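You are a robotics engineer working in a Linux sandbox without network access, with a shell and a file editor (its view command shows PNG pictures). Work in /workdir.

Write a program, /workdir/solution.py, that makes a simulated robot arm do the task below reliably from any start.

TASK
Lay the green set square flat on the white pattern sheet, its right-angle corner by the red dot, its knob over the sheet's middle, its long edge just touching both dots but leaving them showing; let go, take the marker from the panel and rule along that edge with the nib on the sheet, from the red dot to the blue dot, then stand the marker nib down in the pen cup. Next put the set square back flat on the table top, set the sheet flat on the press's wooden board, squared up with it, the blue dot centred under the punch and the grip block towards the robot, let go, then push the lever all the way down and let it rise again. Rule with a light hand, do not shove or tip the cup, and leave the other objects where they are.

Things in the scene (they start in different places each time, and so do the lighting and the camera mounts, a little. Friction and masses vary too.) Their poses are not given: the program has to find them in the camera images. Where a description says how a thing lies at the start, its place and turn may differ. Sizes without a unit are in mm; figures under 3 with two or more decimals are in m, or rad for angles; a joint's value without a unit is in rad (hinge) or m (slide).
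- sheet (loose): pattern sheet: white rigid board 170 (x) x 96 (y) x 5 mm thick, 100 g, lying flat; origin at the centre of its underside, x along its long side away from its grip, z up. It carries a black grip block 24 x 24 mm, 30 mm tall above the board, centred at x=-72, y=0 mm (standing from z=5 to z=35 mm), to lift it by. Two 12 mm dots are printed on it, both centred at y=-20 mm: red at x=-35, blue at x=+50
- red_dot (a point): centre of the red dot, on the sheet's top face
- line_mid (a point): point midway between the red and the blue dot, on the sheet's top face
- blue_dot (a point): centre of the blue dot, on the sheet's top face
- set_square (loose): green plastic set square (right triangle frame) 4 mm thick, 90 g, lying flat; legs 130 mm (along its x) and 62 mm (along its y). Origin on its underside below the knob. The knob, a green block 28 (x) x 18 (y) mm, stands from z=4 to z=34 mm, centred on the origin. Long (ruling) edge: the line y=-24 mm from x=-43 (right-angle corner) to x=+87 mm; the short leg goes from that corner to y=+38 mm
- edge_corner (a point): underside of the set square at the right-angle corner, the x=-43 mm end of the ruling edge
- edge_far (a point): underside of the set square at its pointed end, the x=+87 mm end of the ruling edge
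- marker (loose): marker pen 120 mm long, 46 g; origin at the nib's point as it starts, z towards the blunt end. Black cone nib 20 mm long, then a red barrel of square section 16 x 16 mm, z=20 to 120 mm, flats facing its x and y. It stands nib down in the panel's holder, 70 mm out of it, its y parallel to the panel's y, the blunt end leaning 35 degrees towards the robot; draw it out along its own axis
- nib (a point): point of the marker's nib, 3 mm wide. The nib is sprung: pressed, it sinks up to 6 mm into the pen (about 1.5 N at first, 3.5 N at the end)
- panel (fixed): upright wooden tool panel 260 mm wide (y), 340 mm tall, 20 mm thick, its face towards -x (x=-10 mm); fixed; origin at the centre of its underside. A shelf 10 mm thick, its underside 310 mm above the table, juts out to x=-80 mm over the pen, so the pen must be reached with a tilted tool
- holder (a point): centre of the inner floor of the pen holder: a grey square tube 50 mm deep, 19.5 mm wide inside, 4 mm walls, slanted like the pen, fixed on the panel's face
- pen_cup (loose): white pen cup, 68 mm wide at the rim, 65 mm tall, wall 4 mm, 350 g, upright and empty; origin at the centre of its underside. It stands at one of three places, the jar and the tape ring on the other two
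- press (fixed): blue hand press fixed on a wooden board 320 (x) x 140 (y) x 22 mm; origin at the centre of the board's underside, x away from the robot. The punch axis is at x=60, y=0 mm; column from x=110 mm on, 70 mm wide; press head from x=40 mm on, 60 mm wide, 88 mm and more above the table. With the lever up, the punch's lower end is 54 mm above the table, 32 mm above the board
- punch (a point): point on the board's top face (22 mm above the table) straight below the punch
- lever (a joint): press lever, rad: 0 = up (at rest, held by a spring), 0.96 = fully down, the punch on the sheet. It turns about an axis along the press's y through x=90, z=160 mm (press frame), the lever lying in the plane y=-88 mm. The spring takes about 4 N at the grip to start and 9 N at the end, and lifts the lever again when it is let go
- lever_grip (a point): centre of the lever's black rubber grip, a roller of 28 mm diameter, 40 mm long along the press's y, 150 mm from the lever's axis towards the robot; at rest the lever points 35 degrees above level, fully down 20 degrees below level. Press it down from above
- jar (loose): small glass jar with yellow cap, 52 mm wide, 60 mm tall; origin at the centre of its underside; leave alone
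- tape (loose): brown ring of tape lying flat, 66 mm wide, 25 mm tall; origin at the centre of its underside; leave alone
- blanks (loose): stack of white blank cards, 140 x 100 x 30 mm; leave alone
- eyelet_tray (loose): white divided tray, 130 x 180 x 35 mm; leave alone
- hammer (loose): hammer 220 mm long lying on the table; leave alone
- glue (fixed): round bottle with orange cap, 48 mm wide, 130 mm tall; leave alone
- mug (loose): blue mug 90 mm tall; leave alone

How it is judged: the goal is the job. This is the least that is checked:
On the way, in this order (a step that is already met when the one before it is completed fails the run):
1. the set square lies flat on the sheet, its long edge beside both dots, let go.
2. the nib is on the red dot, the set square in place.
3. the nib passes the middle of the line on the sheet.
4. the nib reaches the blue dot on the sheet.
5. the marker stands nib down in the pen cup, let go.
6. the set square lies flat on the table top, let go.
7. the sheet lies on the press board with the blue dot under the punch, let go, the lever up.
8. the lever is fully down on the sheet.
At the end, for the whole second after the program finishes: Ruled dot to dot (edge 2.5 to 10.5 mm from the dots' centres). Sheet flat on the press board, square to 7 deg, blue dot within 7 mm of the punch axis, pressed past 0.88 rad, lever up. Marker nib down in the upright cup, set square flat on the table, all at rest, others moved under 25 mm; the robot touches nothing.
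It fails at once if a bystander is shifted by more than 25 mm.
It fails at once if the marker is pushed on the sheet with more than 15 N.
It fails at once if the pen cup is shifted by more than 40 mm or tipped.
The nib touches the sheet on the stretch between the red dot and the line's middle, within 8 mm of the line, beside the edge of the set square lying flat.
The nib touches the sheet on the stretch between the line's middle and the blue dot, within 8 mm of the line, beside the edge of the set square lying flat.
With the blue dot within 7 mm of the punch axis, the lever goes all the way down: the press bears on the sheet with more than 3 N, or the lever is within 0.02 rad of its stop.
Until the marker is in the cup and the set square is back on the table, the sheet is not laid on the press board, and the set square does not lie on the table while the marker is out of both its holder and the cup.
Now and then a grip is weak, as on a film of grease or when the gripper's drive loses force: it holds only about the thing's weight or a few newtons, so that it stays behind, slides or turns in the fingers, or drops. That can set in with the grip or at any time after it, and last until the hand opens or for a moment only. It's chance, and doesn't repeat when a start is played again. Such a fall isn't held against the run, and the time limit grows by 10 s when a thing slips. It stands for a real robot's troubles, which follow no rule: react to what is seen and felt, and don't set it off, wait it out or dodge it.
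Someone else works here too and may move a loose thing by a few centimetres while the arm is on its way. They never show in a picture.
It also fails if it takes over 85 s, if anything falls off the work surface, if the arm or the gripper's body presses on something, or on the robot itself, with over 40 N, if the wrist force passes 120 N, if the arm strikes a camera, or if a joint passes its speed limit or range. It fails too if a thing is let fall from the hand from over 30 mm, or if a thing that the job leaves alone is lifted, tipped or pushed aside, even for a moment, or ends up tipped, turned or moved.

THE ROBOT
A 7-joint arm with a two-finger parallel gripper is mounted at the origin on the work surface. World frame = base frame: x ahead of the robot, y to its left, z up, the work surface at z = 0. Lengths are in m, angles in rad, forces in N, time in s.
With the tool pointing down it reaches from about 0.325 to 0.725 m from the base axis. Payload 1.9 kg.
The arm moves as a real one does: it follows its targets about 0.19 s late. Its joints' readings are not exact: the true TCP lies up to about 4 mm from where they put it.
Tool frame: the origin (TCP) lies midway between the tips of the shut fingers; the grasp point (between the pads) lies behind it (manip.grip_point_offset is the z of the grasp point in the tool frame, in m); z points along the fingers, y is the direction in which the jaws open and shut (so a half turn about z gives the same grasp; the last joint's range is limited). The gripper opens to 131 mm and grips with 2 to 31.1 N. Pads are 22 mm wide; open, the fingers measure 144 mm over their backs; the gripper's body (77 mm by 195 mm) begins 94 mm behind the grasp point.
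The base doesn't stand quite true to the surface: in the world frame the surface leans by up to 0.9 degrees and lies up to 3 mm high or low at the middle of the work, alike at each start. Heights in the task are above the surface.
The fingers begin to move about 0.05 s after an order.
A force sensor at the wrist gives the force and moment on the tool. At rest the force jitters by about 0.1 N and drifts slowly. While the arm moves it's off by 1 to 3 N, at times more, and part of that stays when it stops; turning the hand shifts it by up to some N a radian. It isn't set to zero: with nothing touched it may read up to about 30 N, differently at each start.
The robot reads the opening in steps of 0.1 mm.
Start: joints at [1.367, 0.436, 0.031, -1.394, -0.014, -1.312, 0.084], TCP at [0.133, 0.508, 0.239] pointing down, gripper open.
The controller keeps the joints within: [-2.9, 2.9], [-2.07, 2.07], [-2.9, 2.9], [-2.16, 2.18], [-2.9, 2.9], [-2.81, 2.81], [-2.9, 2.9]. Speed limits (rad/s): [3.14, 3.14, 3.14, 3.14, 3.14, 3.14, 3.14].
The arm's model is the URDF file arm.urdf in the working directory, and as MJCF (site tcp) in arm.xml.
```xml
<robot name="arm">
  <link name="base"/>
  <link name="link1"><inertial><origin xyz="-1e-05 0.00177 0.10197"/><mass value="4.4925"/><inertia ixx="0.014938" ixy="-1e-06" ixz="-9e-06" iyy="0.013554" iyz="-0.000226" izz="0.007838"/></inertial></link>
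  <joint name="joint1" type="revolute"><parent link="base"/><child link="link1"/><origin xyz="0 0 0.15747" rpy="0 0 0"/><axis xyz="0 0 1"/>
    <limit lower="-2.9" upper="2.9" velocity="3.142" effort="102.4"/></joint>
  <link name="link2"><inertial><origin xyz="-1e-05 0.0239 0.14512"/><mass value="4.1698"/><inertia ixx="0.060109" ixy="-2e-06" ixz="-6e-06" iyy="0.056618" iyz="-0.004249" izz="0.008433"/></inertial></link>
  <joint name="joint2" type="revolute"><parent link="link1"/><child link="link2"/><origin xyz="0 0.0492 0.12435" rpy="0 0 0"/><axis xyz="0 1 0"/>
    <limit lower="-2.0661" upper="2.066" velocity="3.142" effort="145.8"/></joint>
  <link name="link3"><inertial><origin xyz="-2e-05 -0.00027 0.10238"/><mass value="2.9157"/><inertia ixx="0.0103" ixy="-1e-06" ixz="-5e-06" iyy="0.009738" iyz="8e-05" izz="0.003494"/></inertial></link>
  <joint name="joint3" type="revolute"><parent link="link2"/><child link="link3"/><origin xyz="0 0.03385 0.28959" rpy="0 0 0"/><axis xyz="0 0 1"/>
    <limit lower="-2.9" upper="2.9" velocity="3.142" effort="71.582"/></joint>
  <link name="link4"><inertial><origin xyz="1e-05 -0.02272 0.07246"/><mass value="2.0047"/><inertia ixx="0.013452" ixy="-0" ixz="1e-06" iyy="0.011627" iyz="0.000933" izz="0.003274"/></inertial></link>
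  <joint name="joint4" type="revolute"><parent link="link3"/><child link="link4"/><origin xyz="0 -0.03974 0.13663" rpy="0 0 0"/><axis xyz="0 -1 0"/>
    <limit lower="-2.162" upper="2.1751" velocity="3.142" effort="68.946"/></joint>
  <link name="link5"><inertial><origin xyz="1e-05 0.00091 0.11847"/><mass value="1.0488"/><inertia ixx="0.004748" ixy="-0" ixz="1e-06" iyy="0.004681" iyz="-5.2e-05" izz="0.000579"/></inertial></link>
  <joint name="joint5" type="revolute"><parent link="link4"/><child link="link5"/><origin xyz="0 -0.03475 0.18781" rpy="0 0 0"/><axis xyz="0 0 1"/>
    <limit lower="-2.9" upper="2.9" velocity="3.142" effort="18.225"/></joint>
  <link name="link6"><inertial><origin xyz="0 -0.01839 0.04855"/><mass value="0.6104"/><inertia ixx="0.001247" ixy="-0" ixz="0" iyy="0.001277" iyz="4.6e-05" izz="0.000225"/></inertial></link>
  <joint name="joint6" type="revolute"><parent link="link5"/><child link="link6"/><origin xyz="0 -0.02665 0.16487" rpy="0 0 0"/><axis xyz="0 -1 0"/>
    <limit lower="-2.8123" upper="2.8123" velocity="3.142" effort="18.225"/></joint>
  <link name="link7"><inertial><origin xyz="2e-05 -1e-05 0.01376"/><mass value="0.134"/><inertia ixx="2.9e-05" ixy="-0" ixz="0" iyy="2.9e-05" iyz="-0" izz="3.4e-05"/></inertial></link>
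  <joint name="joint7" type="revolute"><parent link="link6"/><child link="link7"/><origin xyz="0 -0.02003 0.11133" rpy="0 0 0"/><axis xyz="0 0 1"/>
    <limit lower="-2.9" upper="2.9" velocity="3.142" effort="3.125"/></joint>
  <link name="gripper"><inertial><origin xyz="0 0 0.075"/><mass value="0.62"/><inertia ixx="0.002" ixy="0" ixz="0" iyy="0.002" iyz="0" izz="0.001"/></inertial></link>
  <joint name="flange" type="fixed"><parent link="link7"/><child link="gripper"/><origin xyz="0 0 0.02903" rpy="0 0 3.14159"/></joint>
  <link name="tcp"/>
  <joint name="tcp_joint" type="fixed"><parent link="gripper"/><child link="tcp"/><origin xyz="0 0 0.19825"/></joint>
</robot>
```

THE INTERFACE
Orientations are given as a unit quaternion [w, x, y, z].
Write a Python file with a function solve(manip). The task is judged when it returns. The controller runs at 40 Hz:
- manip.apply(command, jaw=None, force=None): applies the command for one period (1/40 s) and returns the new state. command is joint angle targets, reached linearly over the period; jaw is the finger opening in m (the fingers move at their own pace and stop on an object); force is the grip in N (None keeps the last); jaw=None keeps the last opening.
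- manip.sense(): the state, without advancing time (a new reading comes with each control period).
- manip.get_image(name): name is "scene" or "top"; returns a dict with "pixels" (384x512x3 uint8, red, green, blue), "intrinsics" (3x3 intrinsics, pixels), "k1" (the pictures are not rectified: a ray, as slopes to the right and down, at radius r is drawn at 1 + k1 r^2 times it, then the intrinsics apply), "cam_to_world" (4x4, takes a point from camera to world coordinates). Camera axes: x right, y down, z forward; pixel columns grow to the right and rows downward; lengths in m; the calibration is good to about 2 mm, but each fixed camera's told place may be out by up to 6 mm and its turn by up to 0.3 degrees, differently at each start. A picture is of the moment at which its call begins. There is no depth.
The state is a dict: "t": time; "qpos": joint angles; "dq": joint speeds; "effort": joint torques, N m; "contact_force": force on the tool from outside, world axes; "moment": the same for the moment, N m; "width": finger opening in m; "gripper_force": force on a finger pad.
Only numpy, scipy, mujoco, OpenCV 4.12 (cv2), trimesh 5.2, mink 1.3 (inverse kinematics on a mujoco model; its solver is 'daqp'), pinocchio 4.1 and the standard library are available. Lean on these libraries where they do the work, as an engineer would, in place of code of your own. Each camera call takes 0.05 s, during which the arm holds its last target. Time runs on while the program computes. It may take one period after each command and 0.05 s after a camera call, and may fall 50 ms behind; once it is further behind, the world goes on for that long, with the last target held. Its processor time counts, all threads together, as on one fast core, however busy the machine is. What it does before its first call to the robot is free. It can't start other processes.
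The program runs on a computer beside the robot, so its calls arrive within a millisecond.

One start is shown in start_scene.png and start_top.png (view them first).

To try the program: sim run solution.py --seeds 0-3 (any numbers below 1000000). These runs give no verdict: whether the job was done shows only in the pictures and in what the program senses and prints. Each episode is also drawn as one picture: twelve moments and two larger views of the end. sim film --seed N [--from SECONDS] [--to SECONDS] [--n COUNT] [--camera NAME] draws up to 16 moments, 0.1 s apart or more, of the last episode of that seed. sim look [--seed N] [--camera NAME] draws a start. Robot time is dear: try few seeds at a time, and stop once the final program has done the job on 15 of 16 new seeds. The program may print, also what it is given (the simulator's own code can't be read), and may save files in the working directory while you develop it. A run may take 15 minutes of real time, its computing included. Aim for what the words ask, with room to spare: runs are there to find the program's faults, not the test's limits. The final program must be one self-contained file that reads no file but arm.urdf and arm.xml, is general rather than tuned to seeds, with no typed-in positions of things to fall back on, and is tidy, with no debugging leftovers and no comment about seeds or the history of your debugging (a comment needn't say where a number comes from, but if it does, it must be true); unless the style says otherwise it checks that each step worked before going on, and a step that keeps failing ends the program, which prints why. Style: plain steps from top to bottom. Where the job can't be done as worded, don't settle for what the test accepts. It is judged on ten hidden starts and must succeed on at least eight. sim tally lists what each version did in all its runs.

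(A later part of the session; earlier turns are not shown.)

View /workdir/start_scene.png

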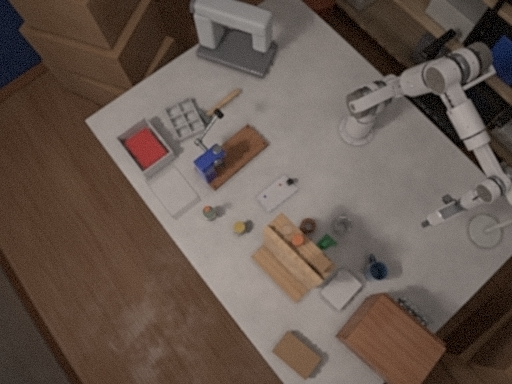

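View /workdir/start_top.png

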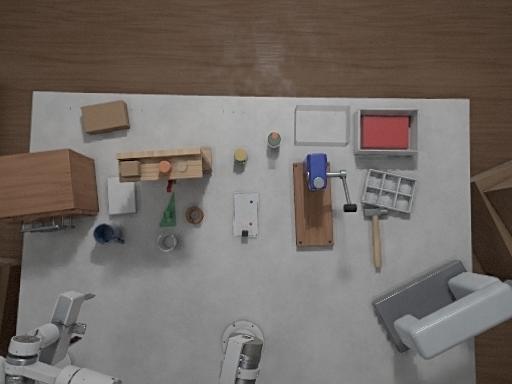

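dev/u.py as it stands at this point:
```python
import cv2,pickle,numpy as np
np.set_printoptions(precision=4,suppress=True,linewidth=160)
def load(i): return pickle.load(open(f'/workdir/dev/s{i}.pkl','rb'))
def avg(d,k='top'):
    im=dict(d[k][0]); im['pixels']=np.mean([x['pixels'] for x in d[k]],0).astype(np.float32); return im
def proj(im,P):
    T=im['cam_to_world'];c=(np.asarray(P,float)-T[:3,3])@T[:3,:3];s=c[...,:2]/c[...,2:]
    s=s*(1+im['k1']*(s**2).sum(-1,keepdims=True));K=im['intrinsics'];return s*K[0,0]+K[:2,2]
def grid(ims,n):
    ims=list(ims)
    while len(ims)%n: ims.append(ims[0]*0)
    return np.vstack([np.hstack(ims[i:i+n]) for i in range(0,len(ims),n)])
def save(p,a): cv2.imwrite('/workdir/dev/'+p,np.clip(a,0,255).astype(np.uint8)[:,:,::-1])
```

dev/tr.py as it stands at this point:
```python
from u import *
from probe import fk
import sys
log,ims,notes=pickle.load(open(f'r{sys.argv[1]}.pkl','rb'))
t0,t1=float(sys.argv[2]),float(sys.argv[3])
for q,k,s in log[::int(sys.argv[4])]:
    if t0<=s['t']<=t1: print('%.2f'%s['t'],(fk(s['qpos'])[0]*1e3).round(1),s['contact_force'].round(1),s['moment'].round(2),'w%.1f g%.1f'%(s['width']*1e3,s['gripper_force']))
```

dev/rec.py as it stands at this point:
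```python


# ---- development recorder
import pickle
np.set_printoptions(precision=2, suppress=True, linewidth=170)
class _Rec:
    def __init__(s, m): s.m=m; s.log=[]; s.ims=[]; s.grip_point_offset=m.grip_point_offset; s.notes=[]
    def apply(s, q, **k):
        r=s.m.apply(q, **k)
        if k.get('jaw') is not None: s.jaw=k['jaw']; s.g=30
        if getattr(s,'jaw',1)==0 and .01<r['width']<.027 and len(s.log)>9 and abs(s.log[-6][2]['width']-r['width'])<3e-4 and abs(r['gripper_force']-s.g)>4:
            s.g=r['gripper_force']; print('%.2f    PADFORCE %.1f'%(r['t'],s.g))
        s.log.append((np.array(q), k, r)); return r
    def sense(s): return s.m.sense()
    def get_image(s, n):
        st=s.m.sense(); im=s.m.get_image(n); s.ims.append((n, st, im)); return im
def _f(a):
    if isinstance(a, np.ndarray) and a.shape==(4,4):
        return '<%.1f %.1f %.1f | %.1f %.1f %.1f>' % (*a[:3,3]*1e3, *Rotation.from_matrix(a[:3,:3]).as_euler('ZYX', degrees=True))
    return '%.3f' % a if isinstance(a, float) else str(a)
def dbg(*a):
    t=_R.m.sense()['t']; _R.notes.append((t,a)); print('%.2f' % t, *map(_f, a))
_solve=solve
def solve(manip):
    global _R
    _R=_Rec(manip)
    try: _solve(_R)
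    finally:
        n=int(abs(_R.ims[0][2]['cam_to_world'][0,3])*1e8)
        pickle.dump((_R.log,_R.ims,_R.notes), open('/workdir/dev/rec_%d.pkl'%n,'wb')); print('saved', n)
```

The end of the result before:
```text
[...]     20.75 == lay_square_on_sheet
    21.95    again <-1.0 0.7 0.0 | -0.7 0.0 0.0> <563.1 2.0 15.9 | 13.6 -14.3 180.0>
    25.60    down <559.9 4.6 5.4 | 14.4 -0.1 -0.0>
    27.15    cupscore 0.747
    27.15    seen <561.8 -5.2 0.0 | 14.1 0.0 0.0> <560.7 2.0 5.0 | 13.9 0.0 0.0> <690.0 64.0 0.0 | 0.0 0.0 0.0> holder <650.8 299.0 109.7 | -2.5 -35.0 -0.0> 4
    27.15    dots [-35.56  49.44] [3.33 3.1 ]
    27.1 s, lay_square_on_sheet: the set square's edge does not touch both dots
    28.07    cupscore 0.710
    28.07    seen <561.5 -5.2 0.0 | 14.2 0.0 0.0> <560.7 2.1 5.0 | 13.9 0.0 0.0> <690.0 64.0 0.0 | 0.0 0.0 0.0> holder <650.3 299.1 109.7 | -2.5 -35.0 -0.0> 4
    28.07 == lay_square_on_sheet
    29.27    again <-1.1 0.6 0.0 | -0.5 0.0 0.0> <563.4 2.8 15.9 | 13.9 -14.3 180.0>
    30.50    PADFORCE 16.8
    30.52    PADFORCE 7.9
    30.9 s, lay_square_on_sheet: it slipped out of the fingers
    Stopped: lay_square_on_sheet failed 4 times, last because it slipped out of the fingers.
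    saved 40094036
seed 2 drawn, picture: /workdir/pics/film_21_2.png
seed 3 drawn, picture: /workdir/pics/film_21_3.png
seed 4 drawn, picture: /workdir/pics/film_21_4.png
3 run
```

```bash
cd /workdir/dev; cat > rp.py <<'E'
from u import *
import os
os.chdir('/workdir')
exec(open('dev/p1.py').read()+open('dev/p2.py').read())
def dbg(*a): pass
f=lambda a:'<%.1f %.1f %.1f | %.1f %.1f %.1f>' % (*a[:3,3]*1e3, *Rotation.from_matrix(a[:3,:3]).as_euler('ZYX', degrees=True))
class Fake:
    grip_point_offset=-.0115
    def sense(s): return s.st
    def get_image(s,n): return s.im
class Rp:
    def __init__(s,seed):
        s.log,s.ims,s.notes=pickle.load(open(f'dev/r{seed}.pkl','rb')); s.m=Fake(); _,s.m.st,s.m.im=s.ims[0]
        s.arm=Arm(s.m); s.b=Bench(s.arm); survey(s.arm,s.b)
        tips=[x for x in s.n('tips')[-1][1][1] if x is not False]; s.b.correct(np.r_[-np.median(tips,0)*1e-3,0])
    def n(s,k): return [(t,a) for t,a in s.notes if a[0].strip()==k]
    def at(s,t,cam='top'):
        _,s.m.st,s.m.im=[x for x in s.ims if x[0]==cam and x[1]['t']<t][-1]; s.arm.state=s.m.st; return s.b.look(*[cam]*(cam!='top'))
def crop(V,p,h=24,pts=(),hid=True):
    u,v=V.pixel(p).astype(int)-h;k=384//(2*h)
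    x=cv2.resize(V.rgb[v:v+2*h,u:u+2*h]*170,None,fx=k,fy=k,interpolation=cv2.INTER_CUBIC)
    if hid: x[...,2]+=50*cv2.resize(V.hidden[v:v+2*h,u:u+2*h],None,fx=k,fy=k,interpolation=0)
    for w in V.pixel(np.reshape(pts,(-1,3))): cv2.circle(x,tuple(((w-(u,v)+.5)*k).astype(int)),1,(255,255,0),-1)
    return x
E
python3 -c "
from rp import *
o=[]
for sd in (2,3,4):
    r=Rp(sd); V=r.at(r.n('tips')[0][0]);o.append(crop(V,r.arm.tool[:3,3],16,place(r.arm.tool,box((-11,11),(-6,6),(0,-40)))))
    for t,a in r.n('again')[1:3]:
        V=r.at(t);o.append(crop(V,place(a[2],(.03,0,0))))
    for t,a in [x for x in r.n('seen') if x[1][2][2,3]>0][:3:2]:
        V=r.at(t);o.append(crop(V,place(a[2],(.02,0,0)),24,np.vstack([place(a[2],SQUARE_EDGES[0]),place(a[1],SHEET_MARKS)])))
save('a.png',grid(o,5))
"; python3 tr.py 4 5.3 12.6 6; python3 tr.py 4 30.2 31 2;python3 tr.py 3 18.3 18.8 1
```

View /workdir/dev/a.png

```text
5.38 [467.8 342.4  74.8] [-13.8   3.   -3.2] [ 0.15  0.51 -0.09] w44.0 g0.0
5.58 [465.7 344.4  51.2] [-12.1   2.2  -4.9] [ 0.12  0.52 -0.09] w44.0 g0.0
5.72 [466.7 345.5  48.1] [-12.3   1.9  -3.8] [ 0.13  0.49 -0.08] w44.0 g0.0
5.88 [466.9 346.2  43.5] [-12.8   1.6  -4.1] [ 0.12  0.49 -0.08] w44.0 g0.0
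6.03 [466.4 346.   31.3] [-12.4   1.7  -4.3] [ 0.12  0.5  -0.09] w44.0 g0.0
6.17 [465.9 345.6  18.2] [-12.3   2.4  -5.3] [ 0.13  0.51 -0.08] w44.0 g0.0
6.33 [466.  345.7  12.5] [-12.9   1.7  -4.4] [ 0.1   0.51 -0.09] w44.0 g0.0
6.47 [466.4 345.9  11.5] [-12.8   1.7  -4.4] [ 0.11  0.52 -0.09] w35.3 g0.0
6.62 [466.5 346.2  11.4] [-12.9   2.   -3.2] [ 0.17  0.55 -0.08] w17.9 g30.0
6.78 [466.5 346.2  11.4] [-13.1   1.8  -2.6] [ 0.14  0.53 -0.08] w17.9 g30.0
6.92 [465.7 345.2  11.6] [-11.6   2.9  -5.3] [ 0.17  0.52 -0.07] w17.9 g30.0
7.08 [465.4 344.8  23.8] [-13.2   1.6  -5.5] [ 0.13  0.54 -0.09] w17.9 g30.0
7.28 [466.5 345.9  38.7] [-12.3   2.1  -5. ] [ 0.13  0.53 -0.08] w17.9 g30.0
7.42 [464.7 344.6  45.5] [-12.5   2.5  -6.8] [ 0.14  0.59 -0.09] w17.9 g30.0
7.58 [466.4 345.4  75.8] [-13.    2.2  -4.3] [ 0.16  0.54 -0.09] w17.9 g30.0
7.72 [470.1 338.4 102.9] [-12.1   3.4  -4.1] [ 0.27  0.54 -0.06] w17.9 g30.0
7.88 [479.7 302.2 109.9] [-10.3   3.6  -4.6] [ 0.22  0.59 -0.06] w17.9 g30.0
8.03 [497.3 241.8 112.5] [-12.4   1.1  -4.4] [-0.02  0.51 -0.12] w17.9 g30.0
8.18 [509.6 196.4 112.7] [-13.2  -0.3  -5.3] [ 0.1   0.58 -0.08] w17.9 g30.0
8.32 [521.5 152.3 112.8] [-12.6   2.7  -5.7] [ 0.06  0.59 -0.09] w17.9 g30.0
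8.47 [532.3 110.8 112.6] [-14.1   2.1  -5. ] [ 0.04  0.58 -0.1 ] w17.9 g30.0
8.62 [542.7  73.9 113.2] [-14.2   1.1  -6. ] [ 0.11  0.59 -0.09] w17.9 g30.0
8.78 [554.1  31.2 112.9] [-12.2   0.6  -4.9] [-0.09  0.59 -0.13] w17.9 g30.0
8.93 [560.9   9.8 102.8] [-13.1   1.6  -4.3] [-0.04  0.61 -0.11] w17.9 g30.0
9.07 [562.4   4.6  75. ] [-13.4   0.8  -3.9] [-0.01  0.59 -0.09] w17.9 g30.0
9.22 [561.8   4.   46.6] [-12.1   0.2  -6.1] [ 0.    0.59 -0.09] w17.9 g30.0
9.38 [562.1   4.   34.8] [-13.1   1.2  -5.3] [ 0.    0.59 -0.09] w17.9 g30.0
9.53 [562.3   4.3  32. ] [-13.    0.9  -5.1] [ 0.    0.59 -0.09] w17.9 g30.0
9.68 [562.    4.4  30.9] [-12.8   1.   -5. ] [-0.    0.58 -0.09] w17.9 g30.0
9.82 [561.8   4.4  30.3] [-12.9   0.6  -5.4] [-0.01  0.58 -0.09] w17.9 g30.0
9.97 [561.8   4.4  28.6] [-13.1   0.7  -4.9] [ 0.01  0.56 -0.09] w17.9 g30.0
10.12 [561.6   4.5  25.1] [-13.4   1.2  -5.1] [ 0.01  0.59 -0.1 ] w17.9 g30.0
10.28 [561.5   4.5  21.6] [-13.5   1.1  -5.5] [-0.    0.6  -0.09] w17.9 g30.0
10.43 [561.5   4.4  19.5] [-13.5   1.   -5.5] [ 0.   0.6 -0.1] w17.9 g30.0
10.57 [561.6   4.4  17.9] [-13.3   1.1  -5.4] [ 0.02  0.58 -0.09] w17.9 g30.0
10.72 [562.2   4.3  17.3] [-15.2   1.2  -1.8] [ 0.07  0.61 -0.08] w17.9 g29.9
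10.88 [562.7   4.2  17.3] [-16.7   1.8   4.1] [ 0.13  0.71 -0.04] w17.9 g30.0
11.03 [562.7   4.3  17.1] [-12.6   1.5  -3.4] [ 0.03  0.47 -0.1 ] w19.3 g0.0
11.18 [562.1   4.5  16.7] [-12.7   1.2  -3.7] [ 0.02  0.49 -0.09] w38.2 g0.0
11.32 [559.9   4.6  17.5] [-13.6   1.1  -6. ] [-0.    0.55 -0.1 ] w39.9 g0.0
11.47 [561.2   4.4  37.6] [-12.    2.2  -5.5] [ 0.02  0.54 -0.09] w40.0 g0.0
11.62 [562.7   4.3  56.7] [-13.1   0.7  -4.5] [ 0.02  0.51 -0.09] w40.0 g0.0
11.78 [555.3   4.3  63.3] [-11.9   1.1  -5.4] [ 0.02  0.48 -0.09] w40.0 g0.0
11.93 [524.4   4.5  80.8] [-13.8   0.2  -2.4] [ 0.02  0.46 -0.09] w40.0 g0.0
12.07 [467.6   5.4 115. ] [-12.3   1.4  -4.3] [ 0.04  0.44 -0.09] w40.0 g0.0
12.22 [400.1   5.7 155. ] [-13.6   1.   -5.3] [ 0.05  0.45 -0.1 ] w40.0 g0.0
12.38 [346.    4.8 185. ] [-12.6   0.3  -1.5] [ 0.05  0.44 -0.11] w40.0 g0.0
12.57 [316.3   4.2 199.7] [-13.2   1.6  -3.9] [ 0.05  0.39 -0.1 ] w40.0 g0.0
30.23 [563.6   2.8  16.4] [-13.2   1.3  -4.3] [ 0.02  0.55 -0.09] w30.7 g0.0
30.27 [563.6   3.   16.3] [-13.8   1.8  -3.7] [ 0.16  0.58 -0.08] w20.7 g0.4
30.32 [563.7   3.1  16.3] [-13.8   1.6  -3.1] [ 0.01  0.55 -0.1 ] w17.9 g30.0
30.38 [563.7   3.   16.3] [-13.5   1.9  -3.8] [ 0.08  0.57 -0.08] w17.9 g30.0
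30.43 [563.7   3.   16.3] [-13.5   1.6  -3.6] [ 0.04  0.56 -0.09] w17.9 g30.0
30.48 [563.7   3.   16.3] [-13.7   1.7  -3.3] [ 0.06  0.56 -0.07] w17.9 g30.0
30.52 [563.7   3.   16.3] [-13.3   1.6  -3.8] [ 0.07  0.52 -0.09] w18.0 g7.9
30.57 [563.7   2.9  16.2] [-13.2   1.6  -4. ] [ 0.02  0.5  -0.11] w18.0 g5.3
30.62 [563.2   2.9  16.2] [-12.6   1.3  -5. ] [-0.    0.48 -0.1 ] w18.0 g5.1
30.68 [561.5   3.   17.2] [-13.4   1.3  -5.4] [-0.02  0.55 -0.09] w18.0 g5.0
30.73 [561.1   3.   20.6] [-13.8   1.7  -5. ] [ 0.02  0.59 -0.09] w18.0 g5.0
30.77 [561.9   3.1  25.9] [-13.9   0.9  -4.1] [ 0.07  0.57 -0.07] w18.0 g5.0
30.82 [563.    2.9  31.9] [-13.6   1.4  -3.8] [ 0.06  0.56 -0.08] w18.0 g5.0
30.93 [564.1   2.7  40.9] [-13.3   1.2  -4.1] [ 0.04  0.56 -0.08] w17.1 g4.9
18.30 [488.6  57.1  48.9] [6.3 0.3 0.7] [-0.03  0.08 -0.  ] w17.9 g30.0
18.32 [488.4  57.2  46.2] [ 6.6 -0.2  1.1] [-0.02  0.06  0.  ] w17.9 g30.0
18.35 [487.8  57.2  43.1] [ 5.9 -0.1 -0.3] [-0.05  0.09 -0.01] w17.9 g30.0
18.38 [487.   57.1  40. ] [ 4.5 -0.5 -0.5] [-0.04  0.12 -0.  ] w17.9 g30.0
18.40 [486.2  56.9  37.4] [ 4.6 -1.1 -1.4] [-0.04  0.16 -0.01] w17.9 g30.0
18.43 [485.6  56.8  35.2] [ 4.5 -0.8 -1.3] [-0.04  0.16 -0.02] w17.9 g30.0
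18.45 [485.4  56.7  33.7] [ 5.1 -0.7 -0.9] [-0.05  0.15 -0.01] w17.9 g30.0
18.48 [485.5  56.6  32.7] [ 5.1 -0.8 -1.1] [-0.07  0.15 -0.02] w18.0 g16.8
18.50 [485.9  56.7  32. ] [ 6.1 -1.2 -0.4] [-0.04  0.11 -0.01] w18.0 g9.0
18.52 [486.2  56.7  31.6] [ 6.3 -1.  -0.1] [-0.03  0.09 -0.01] w18.0 g7.3
18.55 [486.5  56.8  31.3] [ 5.9 -0.6 -1. ] [-0.01  0.13  0.  ] w17.9 g30.1
18.57 [486.5  56.8  31. ] [ 5.6 -0.9 -0.8] [-0.03  0.11 -0.02] w17.9 g30.0
18.60 [486.4  56.8  30.7] [ 5.5 -0.7 -0.7] [-0.04  0.13 -0.  ] w17.9 g30.0
18.62 [486.5  56.8  30.5] [ 5.6 -0.8 -0.5] [-0.04  0.13 -0.  ] w17.9 g30.0
18.65 [486.6  56.8  30.5] [ 5.5 -0.8 -0.6] [-0.05  0.12 -0.01] w17.9 g30.0
18.68 [486.6  56.8  30.4] [ 5.4 -0.7 -0.7] [-0.04  0.11 -0.  ] w17.9 g30.0
18.70 [486.7  56.8  30.4] [ 5.2 -0.6 -0.8] [-0.05  0.12 -0.01] w17.9 g30.0
18.73 [486.7  56.8  30.3] [ 5.5 -0.7 -0.7] [-0.03  0.13 -0.01] w17.9 g30.0
18.75 [486.8  56.9  30.3] [ 5.3 -0.8 -0.7] [-0.04  0.11  0.  ] w17.9 g30.0
18.77 [486.9  56.9  30.1] [ 5.4 -1.  -0.6] [-0.04  0.11 -0.01] w17.9 g30.0
18.80 [486.9  56.9  29.9] [ 5.5 -0.8 -0.5] [-0.04  0.1  -0.  ] w17.9 g30.0
```

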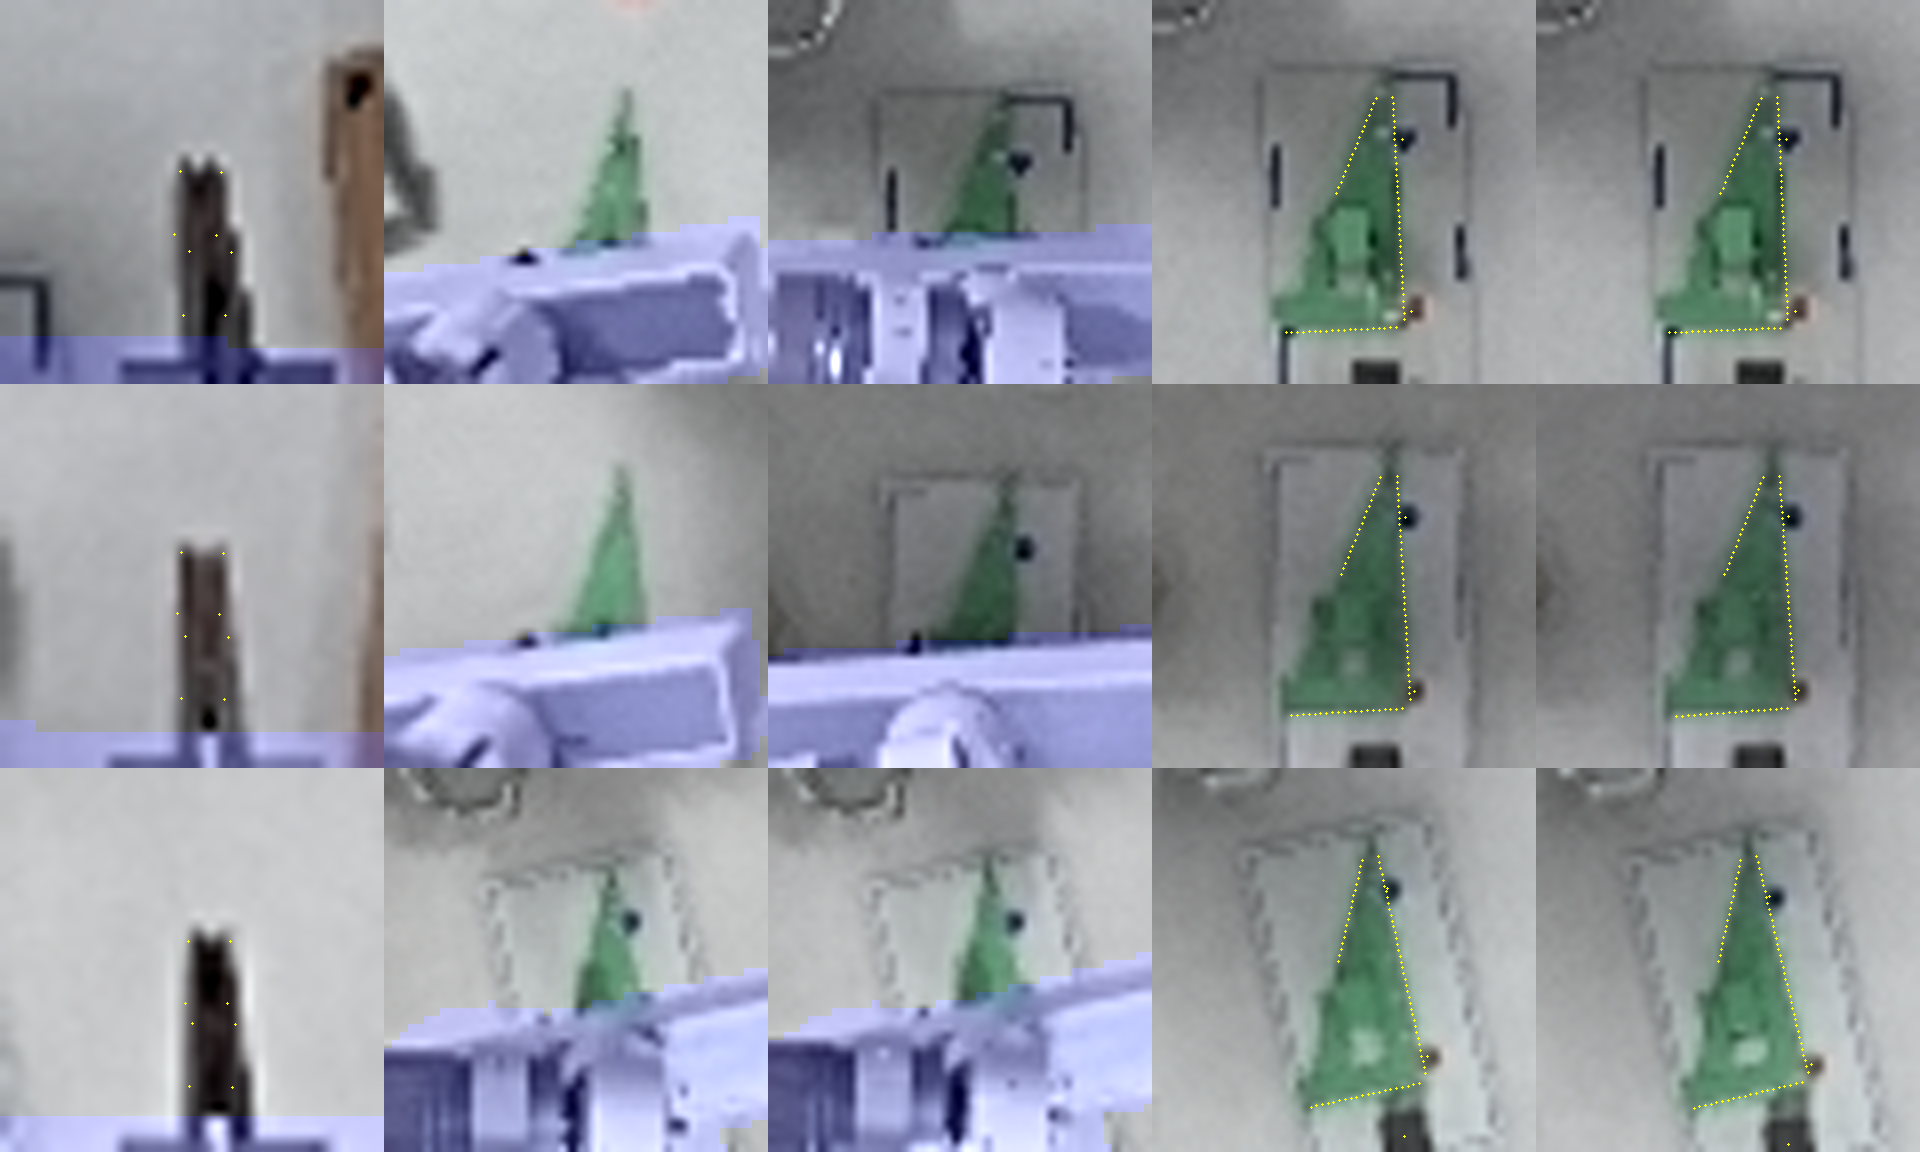

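```bash
cd /workdir/dev; python3 -c "
from rp import *
r=Rp(4)
L=[(q,s) for q,k,s in r.log if 3<s['t']<12]
Ts=[r.arm.forward(q) for q,s in L]
for q,s in L[::12]: print('%.2f'%s['t'],q.round(2))
for c in ([0,0,.01,0,.004,0,0],[0,0,.01,0,.01,0,0],[0,0,.006,0,.01,0,0]):
    r.arm.posture.set_cost(c); q=r.arm.inverse(Ts[0],L[0][0],30);Q=[];E=[]
    for T in Ts: q=r.arm.inverse(T,q,2);Q.append(q);E.append(gap(T,r.arm.forward(q),MARKER_ENDS))
    print(c,abs(np.diff(Q,axis=0)).max(0)*40,abs(np.array(Q)).max(0),max(E)*1e3)
print(np.array([q for q,s in L if 7.8<s['t']<8.4]).round(3))
"
```

```text
3.08 [-0.29  0.26  0.1  -1.99  0.62 -0.19 -0.76]
3.52 [-0.21  0.25  0.07 -2.02  0.51 -0.16 -0.61]
3.83 [ 0.03  0.27 -0.07 -2.05  0.16 -0.12 -0.14]
4.12 [ 0.39  0.33 -0.28 -2.07 -0.22 -0.13  0.44]
4.42 [ 0.56  0.37 -0.26 -2.07 -0.54 -0.25  0.97]
4.72 [ 0.7   0.47 -0.05 -1.91 -0.5  -0.56  1.28]
5.03 [ 0.84  0.62 -0.04 -1.67 -0.32 -0.76  1.32]
5.33 [ 0.86  0.69 -0.05 -1.63 -0.3  -0.74  1.34]
5.67 [ 0.86  0.71 -0.05 -1.64 -0.3  -0.71  1.35]
5.97 [ 0.87  0.75 -0.06 -1.65 -0.31 -0.65  1.37]
6.28 [ 0.87  0.76 -0.06 -1.66 -0.31 -0.64  1.38]
6.58 [ 0.87  0.76 -0.06 -1.66 -0.31 -0.64  1.38]
6.88 [ 0.87  0.75 -0.06 -1.65 -0.31 -0.66  1.37]
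7.22 [ 0.86  0.71 -0.05 -1.64 -0.3  -0.7   1.36]
7.53 [ 0.85  0.61 -0.03 -1.6  -0.28 -0.84  1.3 ]
7.83 [ 0.66  0.51 -0.03 -1.75 -0.25 -0.72  0.96]
8.12 [ 0.43  0.46 -0.01 -1.82 -0.17 -0.64  0.55]
8.43 [ 0.22  0.46  0.01 -1.81 -0.05 -0.63  0.15]
8.72 [ 0.05  0.49  0.01 -1.75  0.06 -0.66 -0.22]
9.03 [ 0.04  0.6   0.01 -1.79  0.08 -0.51 -0.25]
9.32 [ 0.04  0.62  0.02 -1.8   0.08 -0.47 -0.25]
9.62 [ 0.04  0.62  0.02 -1.8   0.08 -0.47 -0.25]
9.93 [ 0.04  0.63  0.02 -1.8   0.08 -0.46 -0.25]
10.22 [ 0.04  0.64  0.02 -1.81  0.08 -0.45 -0.26]
10.53 [ 0.03  0.65  0.02 -1.81  0.08 -0.44 -0.26]
10.82 [ 0.03  0.65  0.02 -1.81  0.08 -0.44 -0.26]
11.12 [ 0.03  0.65  0.02 -1.81  0.08 -0.44 -0.26]
11.43 [ 0.04  0.57  0.01 -1.78  0.08 -0.54 -0.25]
11.72 [ 0.05  0.52  0.   -1.82  0.06 -0.58 -0.21]
[0, 0, 0.01, 0, 0.004, 0, 0] [1.2137 1.1711 0.7799 0.9808 1.5164 1.2543 2.1304] [0.871  0.7644 0.2711 2.0965 0.6762 0.842  1.3801] 0.1405262825372322
[0, 0, 0.01, 0, 0.01, 0, 0] [1.5441 1.1521 1.2753 0.8132 0.8088 1.1168 2.0695] [0.9583 0.8052 0.4423 2.1059 0.2478 0.8362 1.2515] 0.3582519897414952
[0, 0, 0.006, 0, 0.01, 0, 0] [1.8014 1.1344 1.5926 0.8026 0.2806 1.0809 2.0083] [0.9963 0.8269 0.506  2.1419 0.1017 0.8353 1.1896] 0.17314473840815614
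[[ 0.659  0.51  -0.027 -1.753 -0.249 -0.715  0.961]
 [ 0.629  0.501 -0.026 -1.768 -0.241 -0.7    0.907]
 [ 0.613  0.496 -0.024 -1.775 -0.236 -0.693  0.879]
 [ 0.597  0.492 -0.023 -1.782 -0.232 -0.686  0.85 ]
 [ 0.58   0.488 -0.022 -1.788 -0.226 -0.679  0.82 ]
 [ 0.563  0.484 -0.021 -1.794 -0.22  -0.672  0.789]
 [ 0.545  0.48  -0.019 -1.8   -0.214 -0.666  0.757]
 [ 0.527  0.476 -0.018 -1.805 -0.207 -0.66   0.725]
 [ 0.509  0.473 -0.016 -1.809 -0.2   -0.655  0.692]
 [ 0.49   0.47  -0.015 -1.813 -0.192 -0.649  0.658]
 [ 0.472  0.467 -0.013 -1.816 -0.184 -0.645  0.624]
 [ 0.453  0.465 -0.012 -1.819 -0.176 -0.64   0.59 ]
 [ 0.434  0.463 -0.01  -1.821 -0.167 -0.637  0.554]
 [ 0.415  0.461 -0.008 -1.823 -0.158 -0.633  0.519]
 [ 0.396  0.459 -0.007 -1.824 -0.149 -0.63   0.484]
 [ 0.378  0.458 -0.005 -1.825 -0.139 -0.628  0.448]
 [ 0.359  0.457 -0.003 -1.824 -0.129 -0.626  0.413]
 [ 0.341  0.456 -0.002 -1.824 -0.12  -0.624  0.378]
 [ 0.323  0.456 -0.    -1.823 -0.11  -0.624  0.343]
 [ 0.305  0.456  0.001 -1.822 -0.1   -0.623  0.309]
 [ 0.287  0.456  0.003 -1.82  -0.09  -0.623  0.275]
 [ 0.27   0.456  0.004 -1.818 -0.08  -0.623  0.241]
 [ 0.254  0.457  0.005 -1.815 -0.07  -0.624  0.209]]
```

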